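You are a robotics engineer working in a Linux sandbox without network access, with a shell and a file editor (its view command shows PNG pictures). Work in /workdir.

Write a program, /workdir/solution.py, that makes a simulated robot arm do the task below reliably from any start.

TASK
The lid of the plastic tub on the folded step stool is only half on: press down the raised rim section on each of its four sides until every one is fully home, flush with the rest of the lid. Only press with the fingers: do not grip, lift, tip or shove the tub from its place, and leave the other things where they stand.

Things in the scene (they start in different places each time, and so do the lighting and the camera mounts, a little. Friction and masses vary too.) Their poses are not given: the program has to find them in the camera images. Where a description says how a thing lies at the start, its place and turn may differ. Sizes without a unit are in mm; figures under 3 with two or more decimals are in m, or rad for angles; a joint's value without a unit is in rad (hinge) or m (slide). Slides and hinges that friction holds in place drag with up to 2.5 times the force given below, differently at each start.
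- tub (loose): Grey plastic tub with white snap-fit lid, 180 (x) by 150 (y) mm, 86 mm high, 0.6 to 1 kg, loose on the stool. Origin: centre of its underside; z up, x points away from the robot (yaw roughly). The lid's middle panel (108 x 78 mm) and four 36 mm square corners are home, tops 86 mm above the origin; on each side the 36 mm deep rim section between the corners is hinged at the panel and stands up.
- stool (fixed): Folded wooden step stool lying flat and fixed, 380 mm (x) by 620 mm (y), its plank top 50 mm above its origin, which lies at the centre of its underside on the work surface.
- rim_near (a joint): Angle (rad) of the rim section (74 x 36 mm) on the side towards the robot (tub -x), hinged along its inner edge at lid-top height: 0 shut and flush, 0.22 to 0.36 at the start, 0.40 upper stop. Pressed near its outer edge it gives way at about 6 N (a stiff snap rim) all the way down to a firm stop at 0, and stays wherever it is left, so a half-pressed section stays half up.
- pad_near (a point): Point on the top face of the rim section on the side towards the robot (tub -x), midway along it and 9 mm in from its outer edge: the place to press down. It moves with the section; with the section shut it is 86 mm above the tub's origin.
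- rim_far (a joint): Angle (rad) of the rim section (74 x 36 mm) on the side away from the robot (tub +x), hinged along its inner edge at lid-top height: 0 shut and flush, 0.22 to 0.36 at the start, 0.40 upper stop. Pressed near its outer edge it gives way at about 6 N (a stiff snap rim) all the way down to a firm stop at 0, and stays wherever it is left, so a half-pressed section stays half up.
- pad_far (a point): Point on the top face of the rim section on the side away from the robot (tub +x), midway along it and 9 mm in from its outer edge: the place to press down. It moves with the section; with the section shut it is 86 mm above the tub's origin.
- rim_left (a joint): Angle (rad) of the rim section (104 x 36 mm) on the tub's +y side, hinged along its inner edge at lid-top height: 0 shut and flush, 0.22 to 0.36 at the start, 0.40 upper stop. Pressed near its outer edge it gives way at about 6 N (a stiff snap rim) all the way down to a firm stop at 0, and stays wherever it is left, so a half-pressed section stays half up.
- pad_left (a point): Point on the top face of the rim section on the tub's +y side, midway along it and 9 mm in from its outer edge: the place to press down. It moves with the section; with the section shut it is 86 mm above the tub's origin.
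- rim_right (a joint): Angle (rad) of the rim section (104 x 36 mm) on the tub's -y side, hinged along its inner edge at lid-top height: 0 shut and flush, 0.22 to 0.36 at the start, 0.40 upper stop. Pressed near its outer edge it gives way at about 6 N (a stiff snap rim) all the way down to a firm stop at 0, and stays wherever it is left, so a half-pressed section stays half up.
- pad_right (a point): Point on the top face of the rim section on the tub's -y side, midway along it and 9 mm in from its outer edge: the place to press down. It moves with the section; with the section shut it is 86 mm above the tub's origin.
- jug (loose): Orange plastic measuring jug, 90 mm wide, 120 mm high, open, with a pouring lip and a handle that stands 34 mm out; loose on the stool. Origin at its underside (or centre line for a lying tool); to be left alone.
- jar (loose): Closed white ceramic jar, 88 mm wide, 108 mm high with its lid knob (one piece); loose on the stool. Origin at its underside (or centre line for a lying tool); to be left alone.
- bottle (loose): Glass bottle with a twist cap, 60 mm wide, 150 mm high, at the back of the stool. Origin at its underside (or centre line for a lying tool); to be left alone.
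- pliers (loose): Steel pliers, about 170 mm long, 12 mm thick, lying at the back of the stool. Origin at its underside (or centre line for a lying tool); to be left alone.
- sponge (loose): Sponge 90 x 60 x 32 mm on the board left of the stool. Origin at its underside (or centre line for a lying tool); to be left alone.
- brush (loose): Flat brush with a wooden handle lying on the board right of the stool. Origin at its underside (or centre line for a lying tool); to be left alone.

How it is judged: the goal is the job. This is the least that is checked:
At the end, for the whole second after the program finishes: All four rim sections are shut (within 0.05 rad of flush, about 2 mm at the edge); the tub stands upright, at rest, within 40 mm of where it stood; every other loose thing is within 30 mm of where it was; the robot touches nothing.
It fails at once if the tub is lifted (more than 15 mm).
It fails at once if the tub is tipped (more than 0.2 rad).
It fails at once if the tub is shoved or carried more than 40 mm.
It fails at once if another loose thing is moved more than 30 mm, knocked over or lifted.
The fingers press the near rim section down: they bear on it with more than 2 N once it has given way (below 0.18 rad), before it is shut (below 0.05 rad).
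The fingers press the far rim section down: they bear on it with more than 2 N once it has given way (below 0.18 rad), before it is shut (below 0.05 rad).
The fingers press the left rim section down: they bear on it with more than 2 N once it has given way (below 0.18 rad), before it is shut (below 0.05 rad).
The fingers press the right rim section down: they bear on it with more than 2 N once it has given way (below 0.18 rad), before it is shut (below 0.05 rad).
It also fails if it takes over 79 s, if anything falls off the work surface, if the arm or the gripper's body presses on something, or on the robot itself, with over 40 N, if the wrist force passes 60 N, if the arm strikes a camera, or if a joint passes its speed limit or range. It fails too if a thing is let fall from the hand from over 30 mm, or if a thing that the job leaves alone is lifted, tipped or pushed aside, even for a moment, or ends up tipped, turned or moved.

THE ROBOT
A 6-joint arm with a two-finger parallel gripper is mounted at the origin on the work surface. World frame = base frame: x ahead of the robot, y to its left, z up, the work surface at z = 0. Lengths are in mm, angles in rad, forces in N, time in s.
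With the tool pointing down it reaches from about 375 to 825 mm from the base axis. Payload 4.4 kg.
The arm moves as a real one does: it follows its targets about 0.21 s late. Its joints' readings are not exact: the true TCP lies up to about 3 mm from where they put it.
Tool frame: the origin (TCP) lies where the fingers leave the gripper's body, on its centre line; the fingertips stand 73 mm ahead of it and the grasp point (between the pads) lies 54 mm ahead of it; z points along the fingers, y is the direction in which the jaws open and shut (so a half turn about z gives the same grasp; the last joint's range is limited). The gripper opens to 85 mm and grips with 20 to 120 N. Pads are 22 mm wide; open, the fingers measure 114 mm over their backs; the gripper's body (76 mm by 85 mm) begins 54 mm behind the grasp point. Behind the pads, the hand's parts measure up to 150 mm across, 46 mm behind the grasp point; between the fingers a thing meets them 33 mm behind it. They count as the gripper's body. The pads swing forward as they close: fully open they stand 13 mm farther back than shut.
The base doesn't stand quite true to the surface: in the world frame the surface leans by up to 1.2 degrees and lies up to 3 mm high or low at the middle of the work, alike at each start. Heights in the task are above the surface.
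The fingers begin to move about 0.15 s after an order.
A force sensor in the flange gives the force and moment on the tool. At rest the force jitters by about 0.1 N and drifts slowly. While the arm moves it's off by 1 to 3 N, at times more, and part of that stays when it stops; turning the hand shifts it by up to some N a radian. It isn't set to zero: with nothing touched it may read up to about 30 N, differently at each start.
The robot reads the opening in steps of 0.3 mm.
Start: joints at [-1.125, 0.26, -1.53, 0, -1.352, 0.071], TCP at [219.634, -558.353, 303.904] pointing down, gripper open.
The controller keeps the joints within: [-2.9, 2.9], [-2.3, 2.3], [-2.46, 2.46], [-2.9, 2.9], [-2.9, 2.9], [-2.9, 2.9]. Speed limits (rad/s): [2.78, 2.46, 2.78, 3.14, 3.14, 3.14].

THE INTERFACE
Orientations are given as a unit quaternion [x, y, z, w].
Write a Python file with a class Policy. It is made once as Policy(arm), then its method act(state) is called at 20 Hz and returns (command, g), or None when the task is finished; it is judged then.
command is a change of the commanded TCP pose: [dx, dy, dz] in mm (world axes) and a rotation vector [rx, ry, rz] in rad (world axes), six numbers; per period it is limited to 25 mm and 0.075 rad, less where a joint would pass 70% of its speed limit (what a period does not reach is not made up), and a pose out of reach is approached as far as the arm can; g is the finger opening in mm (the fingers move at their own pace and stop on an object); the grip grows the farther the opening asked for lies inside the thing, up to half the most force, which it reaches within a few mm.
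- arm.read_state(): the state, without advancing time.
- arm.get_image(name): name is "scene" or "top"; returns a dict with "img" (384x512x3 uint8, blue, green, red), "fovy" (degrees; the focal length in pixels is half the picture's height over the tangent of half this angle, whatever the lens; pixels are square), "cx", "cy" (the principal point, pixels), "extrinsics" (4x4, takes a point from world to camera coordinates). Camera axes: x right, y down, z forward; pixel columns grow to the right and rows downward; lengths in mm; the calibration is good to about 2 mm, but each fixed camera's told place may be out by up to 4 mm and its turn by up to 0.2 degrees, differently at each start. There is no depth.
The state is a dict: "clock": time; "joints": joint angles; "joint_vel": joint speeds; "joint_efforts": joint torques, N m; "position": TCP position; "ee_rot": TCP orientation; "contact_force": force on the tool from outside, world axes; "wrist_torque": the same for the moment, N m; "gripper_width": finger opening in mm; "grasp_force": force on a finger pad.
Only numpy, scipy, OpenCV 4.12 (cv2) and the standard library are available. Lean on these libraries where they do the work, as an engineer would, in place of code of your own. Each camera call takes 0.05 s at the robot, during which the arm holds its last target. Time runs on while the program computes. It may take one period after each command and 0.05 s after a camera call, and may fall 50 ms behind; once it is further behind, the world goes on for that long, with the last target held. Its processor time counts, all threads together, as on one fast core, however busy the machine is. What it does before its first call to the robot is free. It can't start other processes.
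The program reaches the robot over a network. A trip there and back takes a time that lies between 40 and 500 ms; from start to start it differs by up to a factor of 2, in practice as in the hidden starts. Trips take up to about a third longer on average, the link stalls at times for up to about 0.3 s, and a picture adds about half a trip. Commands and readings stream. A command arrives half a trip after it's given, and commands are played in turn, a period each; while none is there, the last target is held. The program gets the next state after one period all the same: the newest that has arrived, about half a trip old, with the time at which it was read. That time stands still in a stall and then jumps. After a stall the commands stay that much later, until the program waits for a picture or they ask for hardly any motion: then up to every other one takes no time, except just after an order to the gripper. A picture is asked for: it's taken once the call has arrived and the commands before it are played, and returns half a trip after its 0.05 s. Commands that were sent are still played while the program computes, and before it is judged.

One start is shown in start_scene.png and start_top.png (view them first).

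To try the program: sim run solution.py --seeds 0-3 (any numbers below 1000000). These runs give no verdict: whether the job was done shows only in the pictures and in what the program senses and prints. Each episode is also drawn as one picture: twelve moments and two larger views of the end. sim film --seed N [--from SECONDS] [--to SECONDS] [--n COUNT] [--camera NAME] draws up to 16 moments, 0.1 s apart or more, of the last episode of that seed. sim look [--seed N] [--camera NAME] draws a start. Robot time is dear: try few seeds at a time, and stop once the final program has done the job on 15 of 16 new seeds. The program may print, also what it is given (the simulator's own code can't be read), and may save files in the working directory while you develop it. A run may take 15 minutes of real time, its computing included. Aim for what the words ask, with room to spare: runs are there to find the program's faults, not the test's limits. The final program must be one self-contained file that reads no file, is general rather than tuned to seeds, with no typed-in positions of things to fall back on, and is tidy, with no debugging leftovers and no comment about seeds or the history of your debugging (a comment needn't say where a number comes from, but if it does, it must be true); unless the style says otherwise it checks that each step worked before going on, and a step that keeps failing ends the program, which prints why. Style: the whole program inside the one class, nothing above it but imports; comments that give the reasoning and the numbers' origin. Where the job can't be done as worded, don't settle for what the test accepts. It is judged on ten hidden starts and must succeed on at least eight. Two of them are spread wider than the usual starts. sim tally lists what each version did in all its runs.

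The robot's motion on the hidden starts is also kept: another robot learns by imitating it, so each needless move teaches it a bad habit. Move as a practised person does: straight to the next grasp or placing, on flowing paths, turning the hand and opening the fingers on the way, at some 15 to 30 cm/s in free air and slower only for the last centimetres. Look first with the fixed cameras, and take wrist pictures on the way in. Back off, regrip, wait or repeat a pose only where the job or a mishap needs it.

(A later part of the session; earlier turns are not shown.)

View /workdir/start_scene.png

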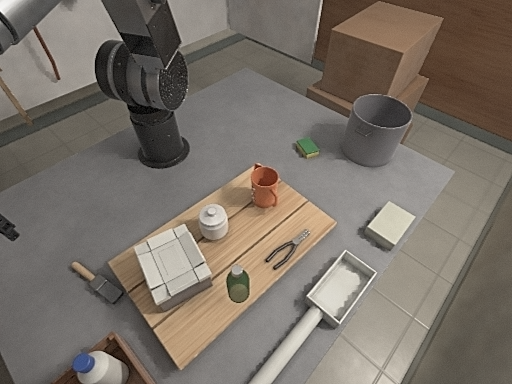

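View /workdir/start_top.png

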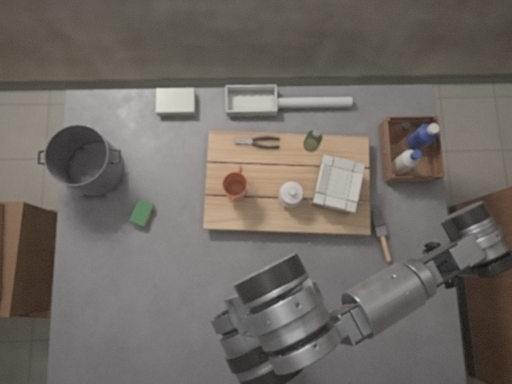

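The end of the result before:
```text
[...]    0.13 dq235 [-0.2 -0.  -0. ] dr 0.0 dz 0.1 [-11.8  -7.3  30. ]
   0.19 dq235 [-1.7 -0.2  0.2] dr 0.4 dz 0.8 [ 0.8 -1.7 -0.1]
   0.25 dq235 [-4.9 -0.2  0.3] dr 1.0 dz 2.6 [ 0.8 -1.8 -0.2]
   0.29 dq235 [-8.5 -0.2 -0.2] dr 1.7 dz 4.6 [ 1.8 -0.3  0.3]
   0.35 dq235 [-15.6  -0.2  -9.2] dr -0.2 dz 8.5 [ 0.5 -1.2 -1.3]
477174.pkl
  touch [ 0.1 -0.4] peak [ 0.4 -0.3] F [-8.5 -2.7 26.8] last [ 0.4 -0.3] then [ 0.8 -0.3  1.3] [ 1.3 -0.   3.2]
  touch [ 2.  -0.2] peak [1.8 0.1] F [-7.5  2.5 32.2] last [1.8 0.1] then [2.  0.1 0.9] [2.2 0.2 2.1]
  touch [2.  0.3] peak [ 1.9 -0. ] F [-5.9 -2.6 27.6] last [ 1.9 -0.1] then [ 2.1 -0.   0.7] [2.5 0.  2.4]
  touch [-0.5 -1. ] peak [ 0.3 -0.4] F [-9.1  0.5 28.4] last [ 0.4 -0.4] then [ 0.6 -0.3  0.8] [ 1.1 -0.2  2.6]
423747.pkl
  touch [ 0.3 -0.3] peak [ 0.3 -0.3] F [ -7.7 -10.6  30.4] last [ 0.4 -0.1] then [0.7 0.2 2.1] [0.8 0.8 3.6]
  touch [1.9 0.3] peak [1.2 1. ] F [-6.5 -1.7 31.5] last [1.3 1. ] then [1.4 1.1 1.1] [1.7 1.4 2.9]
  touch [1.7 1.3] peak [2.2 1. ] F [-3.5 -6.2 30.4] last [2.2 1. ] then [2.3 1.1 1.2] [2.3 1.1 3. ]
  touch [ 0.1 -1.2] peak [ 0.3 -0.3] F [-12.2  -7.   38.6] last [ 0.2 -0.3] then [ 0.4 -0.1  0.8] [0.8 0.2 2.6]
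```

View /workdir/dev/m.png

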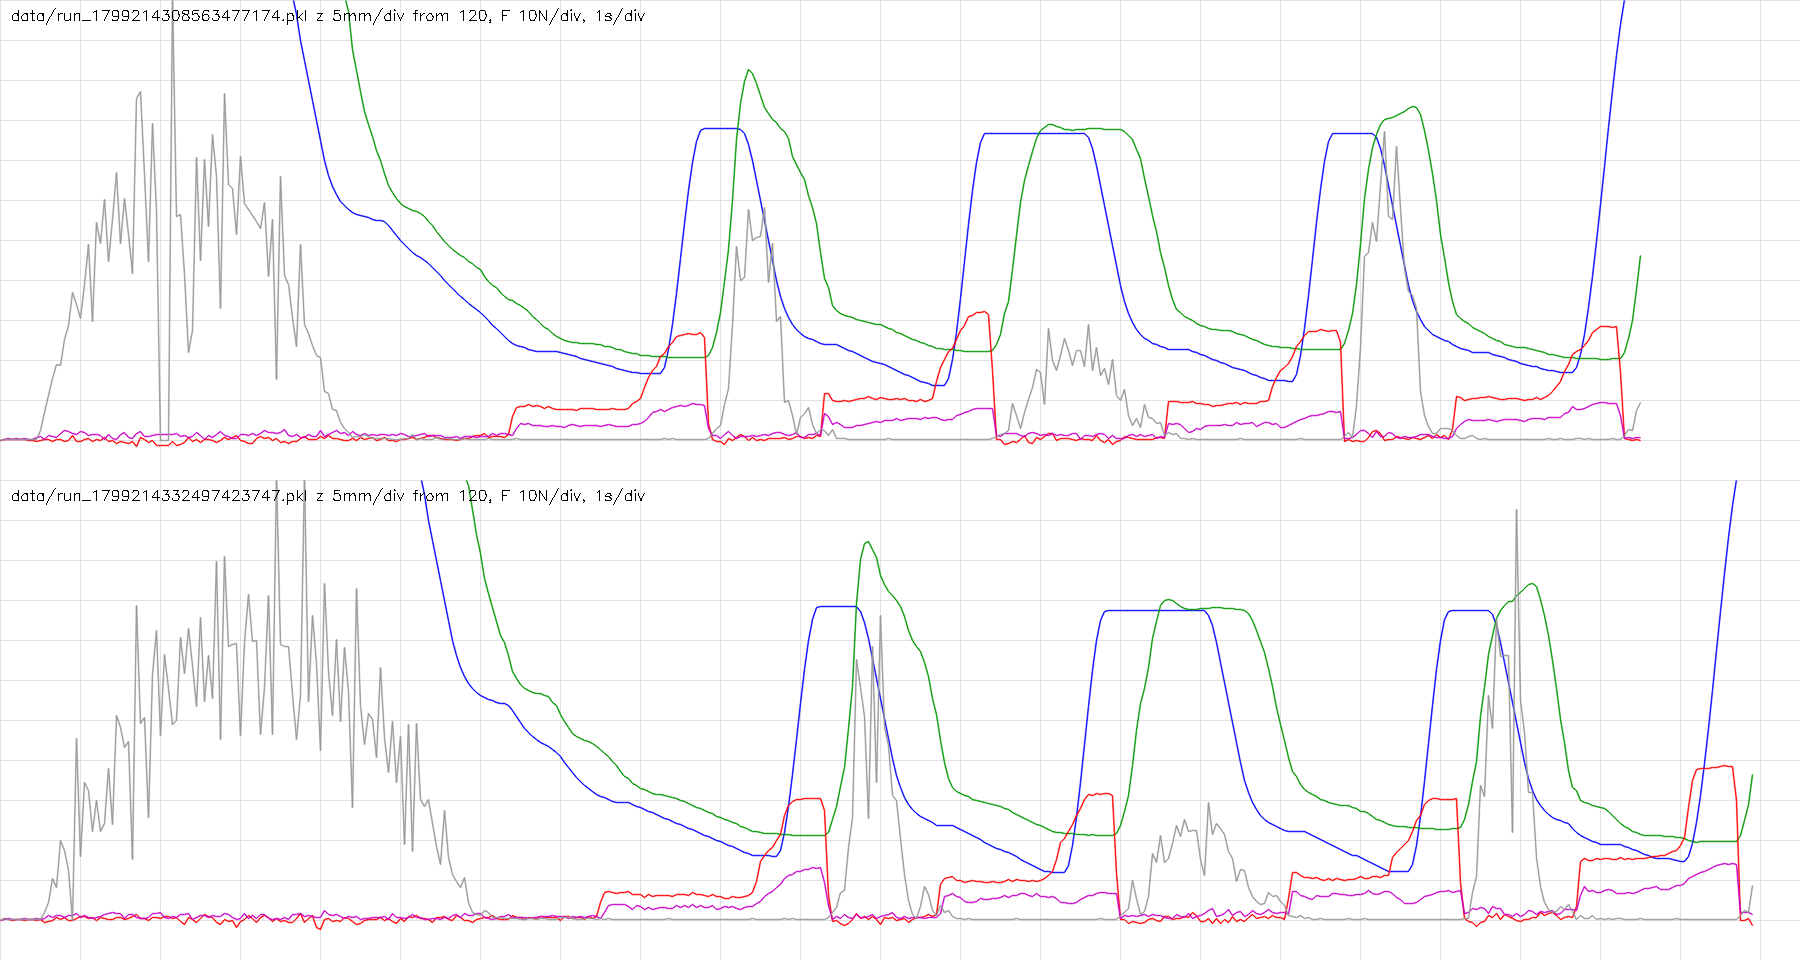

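```bash
cd /workdir; sim tally | tail -2; sim run solution.py --seeds 5000-5007 | grep -v drawn | cut -c1-140; sim tally | tail -1
```

```text
version 10, dev/logged.py: 2 runs, on seeds 12,3003; peak wrist force 40 N, highest fall 0 mm, largest shift of a thing to be left alone 0 mm
The program as it stands hasn't run.
seed 5000: ran (25.44 s, 0.14 s of it while the program computed)
  peaks (forces smoothed over 0.04 s; joint_speed as a share of its limit): {'wrist_N': 31.84, 'joint_speed': 0.49}
  printed:
    Lid at x = 533, y = -84, yaw = -0.64.
    The right section went down up to 9 mm to its stop at z = 130.3.
    The left section went down up to 15 mm to its stop at z = 131.2.
    The far section went down up to 12 mm to its stop at z = 131.4.
    The near section went down up to 8 mm to its stop at z = 130.3.
    All four sections are home, in one plane to 0.1 mm.
seed 5001: ran (27.24 s, 0.13 s of it while the program computed)
  peaks (forces smoothed over 0.04 s; joint_speed as a share of its limit): {'wrist_N': 35.52, 'joint_speed': 0.48}
  printed:
    Lid at x = 528, y = -18, yaw = -0.02.
    The right section went down up to 11 mm to its stop at z = 130.7.
    The left section went down up to 10 mm to its stop at z = 131.1.
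    The far section went down up to 13 mm to its stop at z = 131.6.
    The near section went down up to 12 mm to its stop at z = 130.0.
    All four sections are home, in one plane to 0.2 mm.
seed 5002: ran (23.74 s, 0.12 s of it while the program computed)
  peaks (forces smoothed over 0.04 s; joint_speed as a share of its limit): {'wrist_N': 31.61, 'joint_speed': 0.47}
  printed:
    Lid at x = 537, y = 40, yaw = 0.23.
    The right section went down up to 10 mm to its stop at z = 131.1.
    The left section went down up to 11 mm to its stop at z = 130.9.
    The far section went down up to 11 mm to its stop at z = 131.8.
    The near section went down up to 9 mm to its stop at z = 130.2.
    All four sections are home, in one plane to 0.0 mm.
seed 5003: ran (24.55 s, 0.13 s of it while the program computed)
  peaks (forces smoothed over 0.04 s; joint_speed as a share of its limit): {'wrist_N': 31.66, 'joint_speed': 0.48}
  printed:
    Lid at x = 513, y = 22, yaw = 0.12.
    The right section went down up to 11 mm to its stop at z = 130.7.
    The left section went down up to 8 mm to its stop at z = 130.8.
    The far section went down up to 9 mm to its stop at z = 131.6.
    The near section went down up to 10 mm to its stop at z = 129.9.
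    All four sections are home, in one plane to 0.1 mm.
seed 5004: ran (26.55 s, 0.12 s of it while the program computed)
  peaks (forces smoothed over 0.04 s; joint_speed as a share of its limit): {'wrist_N': 33.78, 'joint_speed': 0.49}
  printed:
    Lid at x = 452, y = 245, yaw = -0.26.
    The right section went down up to 8 mm to its stop at z = 130.1.
    The left section went down up to 13 mm to its stop at z = 130.4.
    The far section went down up to 13 mm to its stop at z = 131.0.
    The near section went down up to 7 mm to its stop at z = 129.5.
    All four sections are home, in one plane to 0.1 mm.
seed 5005: ran (22.82 s, 0.12 s of it while the program computed)
  peaks (forces smoothed over 0.04 s; joint_speed as a share of its limit): {'wrist_N': 29.29, 'joint_speed': 0.48}
  printed:
    Lid at x = 503, y = -112, yaw = -0.30.
    The right section went down up to 10 mm to its stop at z = 130.1.
    The left section went down up to 12 mm to its stop at z = 130.8.
    The far section went down up to 12 mm to its stop at z = 131.2.
    The near section went down up to 8 mm to its stop at z = 129.7.
    All four sections are home, in one plane to 0.1 mm.
seed 5006: ran (23.76 s, 0.12 s of it while the program computed)
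  peaks (forces smoothed over 0.04 s; joint_speed as a share of its limit): {'wrist_N': 32.83, 'joint_speed': 0.48}
  printed:
    Lid at x = 535, y = 262, yaw = 0.13.
    The right section went down up to 9 mm to its stop at z = 131.3.
    The left section went down up to 9 mm to its stop at z = 131.1.
    The far section went down up to 12 mm to its stop at z = 131.9.
    The near section went down up to 12 mm to its stop at z = 130.4.
    All four sections are home, in one plane to 0.1 mm.
seed 5007: ran (22.58 s, 0.11 s of it while the program computed)
  peaks (forces smoothed over 0.04 s; joint_speed as a share of its limit): {'wrist_N': 31.33, 'joint_speed': 0.46}
  printed:
    Lid at x = 481, y = -188, yaw = 0.03.
    The right section went down up to 10 mm to its stop at z = 130.0.
    The left section went down up to 12 mm to its stop at z = 130.2.
    The far section went down up to 8 mm to its stop at z = 130.9.
    The near section went down up to 13 mm to its stop at z = 129.2.
    All four sections are home, in one plane to 0.0 mm.
8 run
version 11, solution.py as it stands: 8 runs, on seeds 5000-5007; peak wrist force 36 N, highest fall 0 mm, largest shift of a thing to be left alone 3 mm
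```

```bash
cd /workdir; sim run solution.py --seeds 5008-5015 | grep -E "ran|peaks|All|Stop|short|not|scene|rror" | cut -c1-140; sim tally | tail -1; python3 - <<'E'
import cv2,glob,numpy as np
for b in range(2):
    T=[]
    for s in range(5000+8*b,5008+8*b):
        im=cv2.imread(glob.glob(f'pics/film_*_{s}.png')[0])
        end=im[675:,600:][130:400,120:480]
        st=cv2.resize(im[:225,:300],(600,450),interpolation=cv2.INTER_CUBIC)[130:400,120:480]
        t=cv2.resize(np.hstack([st,end]),None,fx=1.35,fy=1.35,interpolation=cv2.INTER_CUBIC);cv2.putText(t,str(s),(5,20),0,.7,(0,255,255),2);T.append(t)
    cv2.imwrite(f'dev/e{b}.png',np.vstack([np.hstack(T[i:i+2]) for i in range(0,8,2)]))
E
sed -n 120,290p solution.py
```

View /workdir/dev/e0.png

View /workdir/dev/e1.png

```text
seed 5008: ran (22.26 s, 0.13 s of it while the program computed)
  peaks (forces smoothed over 0.04 s; joint_speed as a share of its limit): {'wrist_N': 34.44, 'joint_speed': 0.48}
    All four sections are home, in one plane to 0.0 mm.
seed 5009: ran (25.63 s, 0.12 s of it while the program computed)
  peaks (forces smoothed over 0.04 s; joint_speed as a share of its limit): {'wrist_N': 33.63, 'joint_speed': 0.46}
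    All four sections are home, in one plane to 0.1 mm.
seed 5010: ran (23.62 s, 0.12 s of it while the program computed)
  peaks (forces smoothed over 0.04 s; joint_speed as a share of its limit): {'wrist_N': 31.69, 'joint_speed': 0.48}
    All four sections are home, in one plane to 0.1 mm.
seed 5011: ran (23.9 s, 0.13 s of it while the program computed)
  peaks (forces smoothed over 0.04 s; joint_speed as a share of its limit): {'wrist_N': 32.72, 'joint_speed': 0.48}
    All four sections are home, in one plane to 0.1 mm.
seed 5012: ran (25.22 s, 0.11 s of it while the program computed)
  peaks (forces smoothed over 0.04 s; joint_speed as a share of its limit): {'wrist_N': 35.99, 'joint_speed': 0.48}
    All four sections are home, in one plane to 0.0 mm.
seed 5013: ran (26.32 s, 0.12 s of it while the program computed)
  peaks (forces smoothed over 0.04 s; joint_speed as a share of its limit): {'wrist_N': 30.49, 'joint_speed': 0.49}
    All four sections are home, in one plane to 0.0 mm.
seed 5014: ran (23.3 s, 0.12 s of it while the program computed)
  peaks (forces smoothed over 0.04 s; joint_speed as a share of its limit): {'wrist_N': 34.0, 'joint_speed': 0.45}
    All four sections are home, in one plane to 0.0 mm.
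seed 5015: ran (23.92 s, 0.12 s of it while the program computed)
  peaks (forces smoothed over 0.04 s; joint_speed as a share of its limit): {'wrist_N': 34.97, 'joint_speed': 0.47}
    All four sections are home, in one plane to 0.0 mm.
version 11, solution.py as it stands: 16 runs, on seeds 5000-5015; peak wrist force 36 N, highest fall 0 mm, largest shift of a thing to be left alone 5 mm
            second_touch, stop = yield from self.press(name, min(highest, stop[2]), lowest, 0.0)
            touch = max(touch, second_touch)
            if not is_home():
                raise self.Failure(f"the {name} section did not go down in two presses")
        print(f"The {name} section went down up to {touch - stop[2]:.0f} mm "
              f"to its stop at z = {stop[2]:.1f}.")
        return stop

    def press(self, name, highest, lowest, travel):
        """Descend on to a stop that lies between two heights and at least `travel` below the
        first touch. Returns the last height free of touch and the point of the stop.

        A command shows in the readings up to 1 s later, and at the stop 1 mm of command adds
        up to 20 N, so watching the force is not enough. The command is kept above a floor
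        that gives no more than about PEAK_FORCE, wherever the stop turns out to be.
        """
        give = (self.target[:2] @ self.target[:2]) / self.ARM_STIFFNESS + self.CONTACT_GIVE
        free_above = highest + self.RIM_RISE
        zero = free_z = clock = None
        touching = False
        snap = self.SNAP_LIMITS[0]
        stalled = 0
        for _ in range(round(15.0 / self.PERIOD)):
            stalled += self.state["clock"] == clock
            tips, clock = self.tips(), self.state["clock"]
            age = min(int(np.median(self.delays)) + stalled, len(self.sent) - 1)
            creep_floor = np.inf
            if tips[2] > free_above:
                # Zero the sensor on the way in, as every turn and move shifts it.
                zero, free_z = np.median(self.forces), tips[2]
            elif zero is not None:      # readings before that still show the previous press
                force = self.forces[-1] - zero
                if not touching or tips[2] > highest:       # the stop is not yet bearing
                    snap = np.clip(force, snap, self.SNAP_LIMITS[1])
                touching = touching or force > self.TOUCH_FORCE
                if not touching:
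                    free_z = tips[2]
                    highest = min(highest, free_z - travel)
                if force > snap + self.HOME_EXCESS:
                    return free_z, tips + [0, 0, (force - snap) * self.CONTACT_GIVE]
                if tips[2] < lowest - 3.0:
                    break
                # The command that this reading answers gave this force, so a little deeper is
                # safe too. Reckoning from the command rather than the position read leaves
                # out the joints' friction, which holds the arm 0 to 4 mm above its command.
                creep_floor = self.sent[age][2] - (self.PEAK_FORCE - force) * give
            # Down to the highest place the stop can have, there is no need to creep.
            sure_floor = highest - (snap + self.HOME_EXCESS) * give
            # Brake towards it with a time constant of 0.2 s, down to about the pace at which
            # the creep floor recedes: the creep is then even, not stop-and-go.
            creep = 1.25 * (self.PEAK_FORCE - snap) * give / (age * self.PERIOD)
            speed = np.clip((self.target[2] - sure_floor) / 0.2, creep, self.DESCENT_SPEED)
            drop = np.clip(self.target[2] - min(sure_floor, creep_floor), 0.0, speed * self.PERIOD)
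            yield self.command(self.target - [0, 0, drop], self.heading)
        raise self.Failure(f"no firm stop was felt under the {name} section")

    def withdraw(self):
        """Lift clear of the lid, and see in the readings that the fingers have left it."""
        start = self.target
        clear = self.LID_Z + self.LID_Z_DOUBT + self.HOVER
        if start[2] >= clear:
            return
        for t in np.arange(1, 17) * self.PERIOD:
            rise = self.ease(t / 0.8) * (clear + 10.0 - start[2])
            yield self.command(start + [0, 0, rise], self.heading, self.lift_off(rise, t))
        for _ in range(40):
            if self.tips()[2] > start[2] + 10.0:
                return
            yield self.command(self.target, self.heading)
        print("The hand was not seen to leave the lid.")

    # ------------------------------------------------------------------ motion

    def tips(self):
        return np.asarray(self.state["position"]) - self.TIP

    def command(self, target, heading, shoulder_rise=0.0):
        """One period's step to a fingertip position, pointing down with the fingers shut.

        `shoulder_rise` mm of the height are gained by turning the whole arm about its
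        shoulder, which leans the hand and carries it a little outwards.
        """
        target = np.array(target)
        reach = np.linalg.norm(target[:2])
        radial = np.array([*target[:2], 0.0]) / reach
        lean = shoulder_rise / reach
        tcp = target + self.TIP
        tcp += lean * (self.SHOULDER_Z - tcp[2]) * radial
        rotation = (Rotation.from_rotvec(lean * np.cross(radial, [0, 0, 1]))
                    * Rotation.from_euler("xz", [np.pi, heading]))
        step = np.r_[tcp - self.tcp, (rotation * self.rotation.inv()).as_rotvec()]
        self.target, self.heading, self.tcp, self.rotation = target, heading, tcp, rotation
        self.sent.appendleft(target)
        return step, 0.0

    def lift_off(self, rise, t):
        """How much of the rise to leave to the shoulder, `t` s after starting off the lid.

        In a straight lift the wrist answers some 0.1 s before the big joints and swings the
        tips inwards while they still bear on the lid, dragging the tub. So the first 10 mm
        or so come from the shoulder alone, and the hand straightens once it is in the air.
        """
        return 12.0 * np.tanh(rise / 12.0) * (1 - self.ease((t - 0.3) / 0.5))

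    def measure_delay(self):
        """While the hand moves across briskly, find how old the command is that it has reached."""
        if len(self.sent) < 3:
            return
        path = np.array(self.sent)[:, :2]
        age = np.argmin(np.linalg.norm(path - self.tips()[:2], axis=1))
        if np.linalg.norm(np.gradient(path, axis=0)[age]) > 60.0 * self.PERIOD:
            self.delays.append(age + 1)     # one period to spare

    def heading_for(self, spot, outward):
        """The nearest heading that lays the jaws' axis along the section's edge.

        The hand is wide only along that axis, so it then stays over the lid, clear of the
        jug, jar and bottle, which are taller than the tub and may stand right beside it.
        """
        options = np.arctan2(outward[1], outward[0]) + np.pi * np.arange(-2, 3)
        # Pointing down, joint 6 is about the spot's bearing less the heading; its range is 2.9.
        # Of two equally long turns, take the one towards the middle of that range.
        wrist = abs(np.arctan2(spot[1], spot[0]) - options)
        effort = np.where(wrist < 2.5, abs(options - self.heading) + 0.1 * wrist, np.inf)
        return options[np.argmin(effort)]

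    def glide(self, goal, heading, cruise):
        """One arch to `goal`: up to the height `cruise`, across while turning, and down.

        It ends at DESCENT_SPEED, so that the press follows without a halt. The way across
        is a sweep about the base, which keeps the hand from cutting inside its reach.
        """
        start, start_heading = self.target, self.heading
        polar = np.array([[np.hypot(*p[:2]), np.arctan2(p[1], p[0])] for p in (start, goal)])
        radial, swing = polar[1] - polar[0]
        length = np.hypot(radial, swing * polar[:, 0].mean())
        # The eased profile peaks at 1.5 times its mean speed; 0.8 s keeps short hops gentle.
        across = max(1.5 * length / self.TRAVEL_SPEED,
                     1.5 * abs(heading - start_heading) / self.TURN_SPEED, 0.8)
        # Coming off the lid, the tips rise for a moment first so as not to drag the tub.
        on_lid = start[2] < cruise - 10.0
        wait = 0.25 if on_lid else 0.0
        # The descent overlaps the end of the way across, but by no more than its last 4 %
        # (12 % of the time), so that it happens over the lid.
        top = max(cruise, goal[2] + 4.0)
        descent = max(0.15, (top - goal[2]) / 90.0)
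        total = wait + across + max(descent - 0.12 * across, 0.0)
        height = interpolate.CubicHermiteSpline(
            [0.0, 0.5 if on_lid else 0.6 * across, total - descent, total],
            [start[2], top, top, goal[2]], [0.0, 0.0, 0.0, -self.DESCENT_SPEED])
        for t in np.linspace(0, total, int(np.ceil(total / self.PERIOD)) + 1)[1:]:
            share = self.ease((t - wait) / across)
            reach, bearing = polar[0] + share * (polar[1] - polar[0])
            z = float(height(t))
            yield self.command([reach * np.cos(bearing), reach * np.sin(bearing), z],
                               start_heading + share * (heading - start_heading),
                               self.lift_off(z - start[2], t) if on_lid else 0.0)

    @staticmethod
    def ease(t):
        t = np.clip(t, 0.0, 1.0)
        return t * t * (3 - 2 * t)

    # ------------------------------------------------------------------ seeing

    def locate_lid(self):
        """The lid's centre (x, y) and yaw, from both cameras."""
        for _ in range(3):
            top = self.arm.get_image("top")
            guess, match = self.search_lid(top)
            pose, seams = self.fit_lid(top, guess, 6.0)
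```

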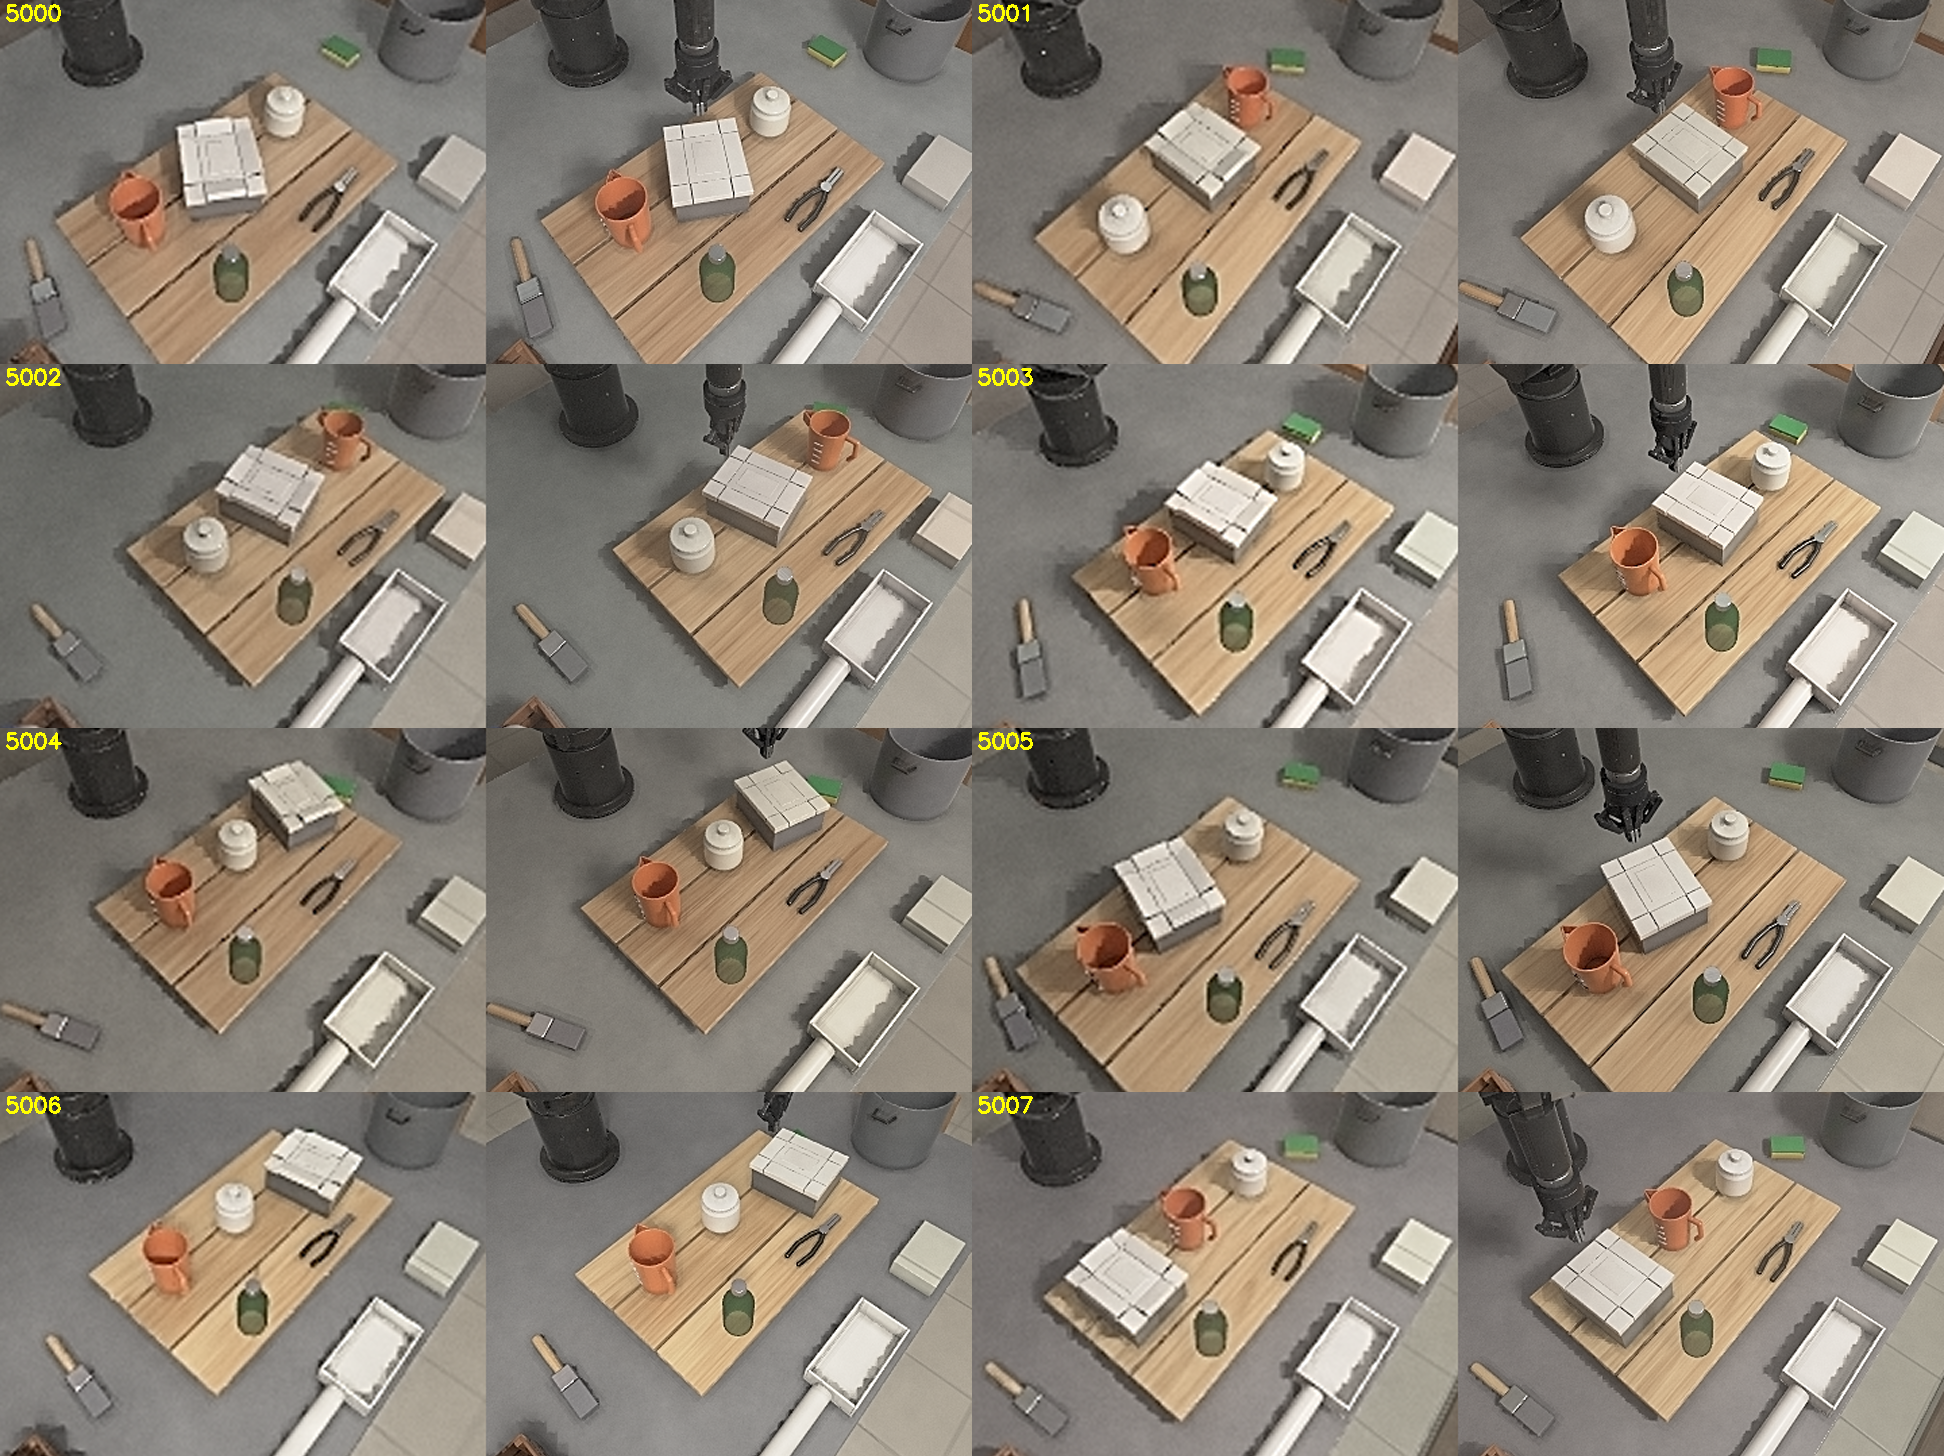

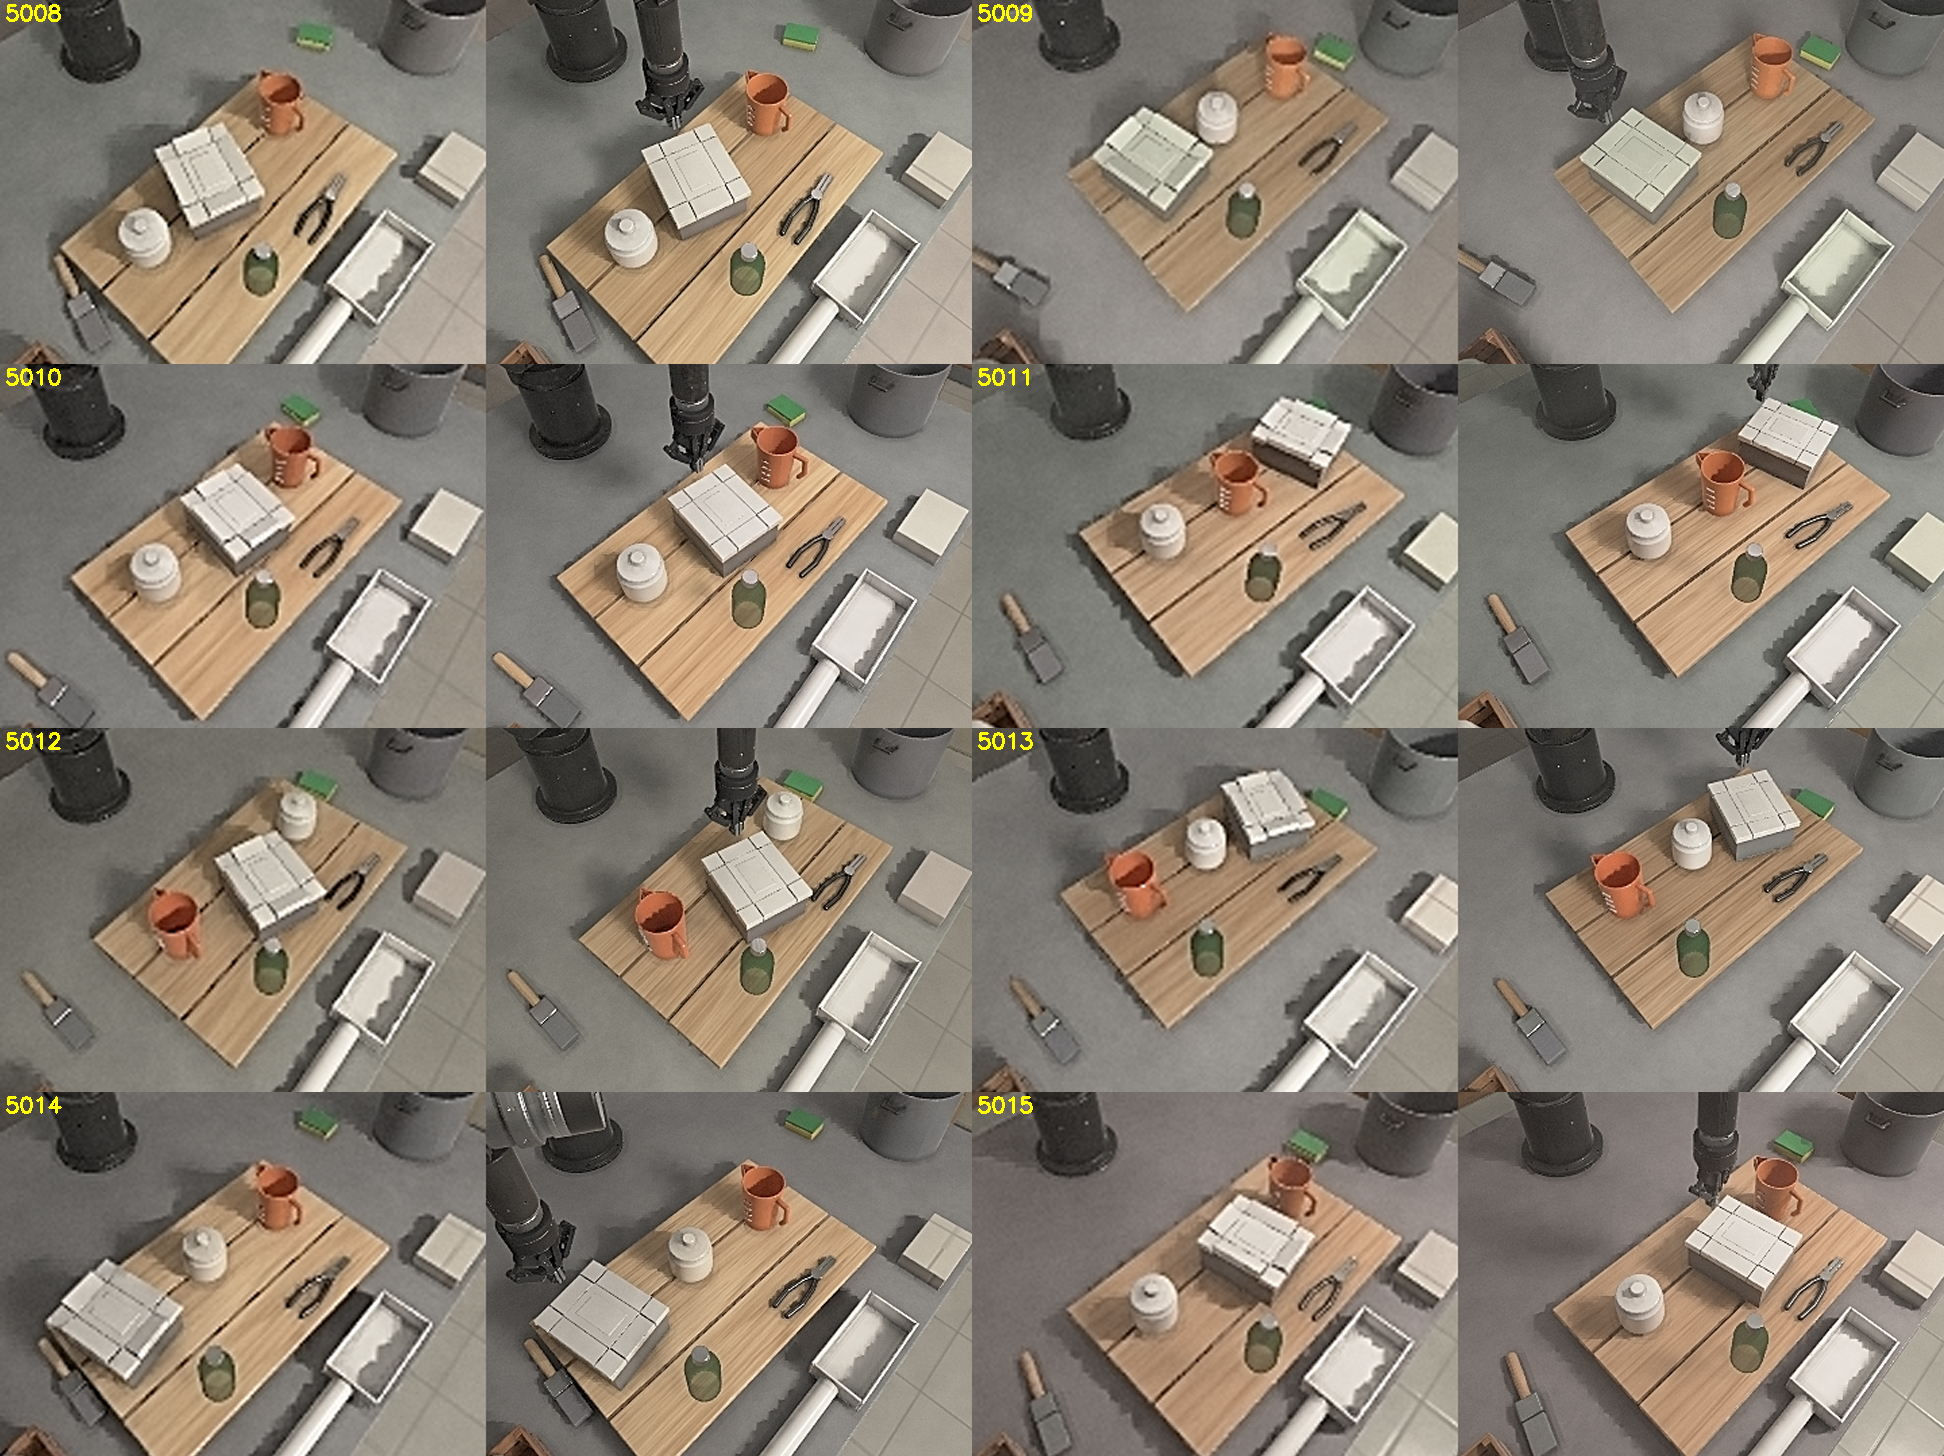

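```bash
cd /workdir; python3 - <<'E'
import cv2,glob,numpy as np
T=[]
for s in range(5000,5016):
    im=cv2.imread(glob.glob(f'pics/film_*_{s}.png')[0])
    a,b=[cv2.cvtColor(i,cv2.COLOR_BGR2GRAY).astype(np.float32) for i in(im[:225,:300],im[450:675,900:1200])]
    d=np.clip(128+3*cv2.GaussianBlur(b-a,(0,0),.5),0,255).astype(np.uint8)[60:200,60:240]
    d=cv2.resize(d,None,fx=2.7,fy=2.7,interpolation=cv2.INTER_CUBIC);cv2.putText(d,str(s),(5,20),0,.7,255,2);T.append(d)
cv2.imwrite('dev/m.png',np.vstack([np.hstack(T[i:i+4]) for i in range(0,16,4)]))
E
```

View /workdir/dev/m.png

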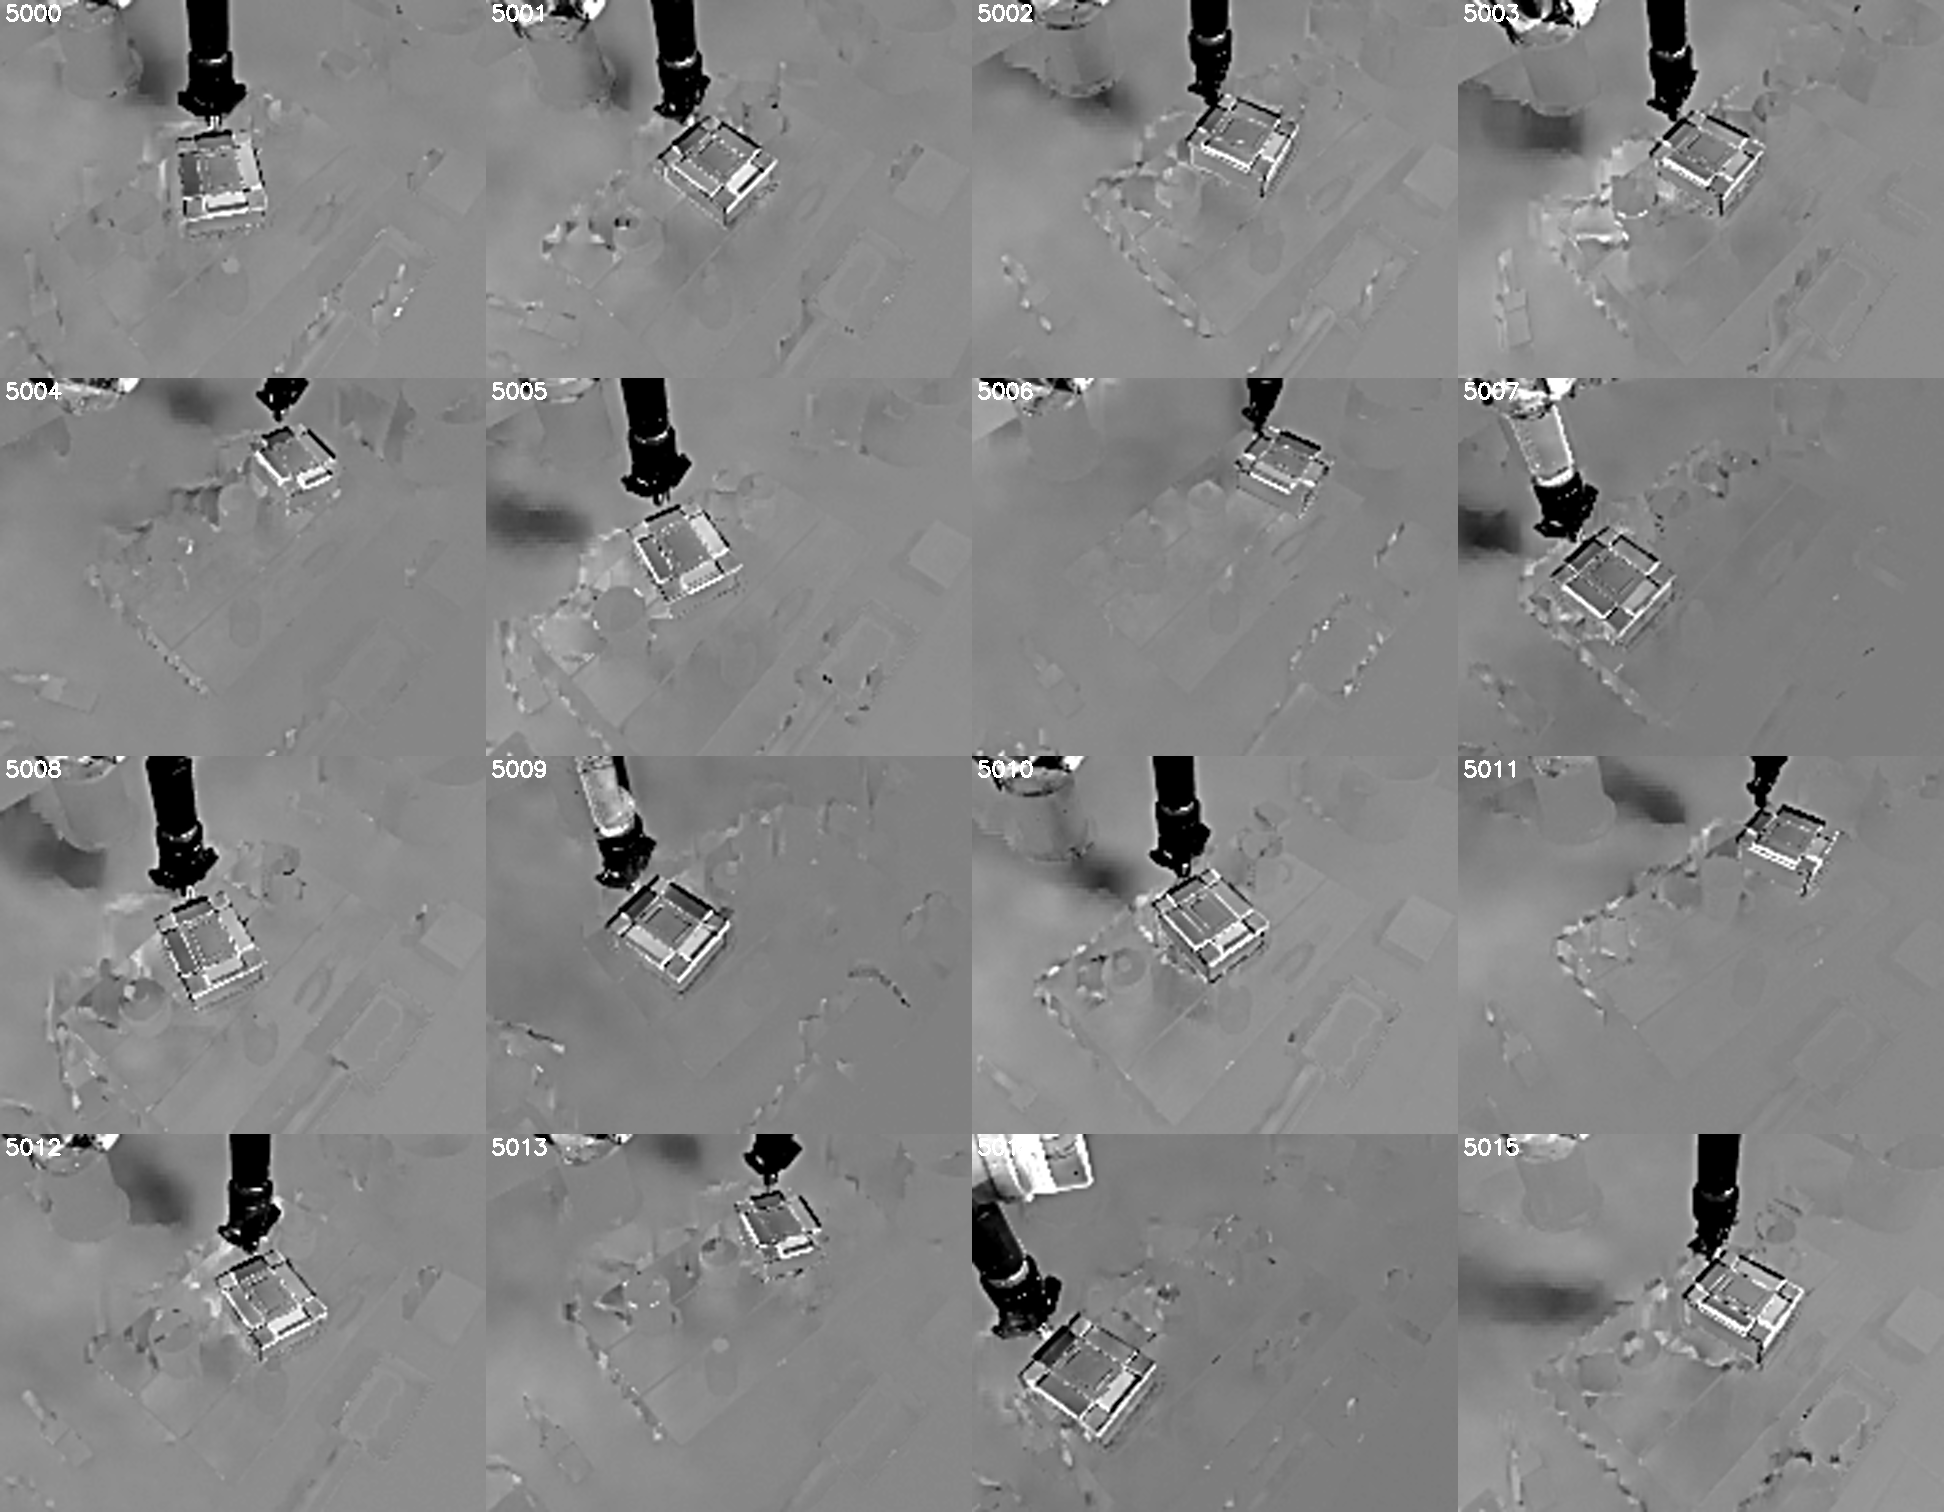

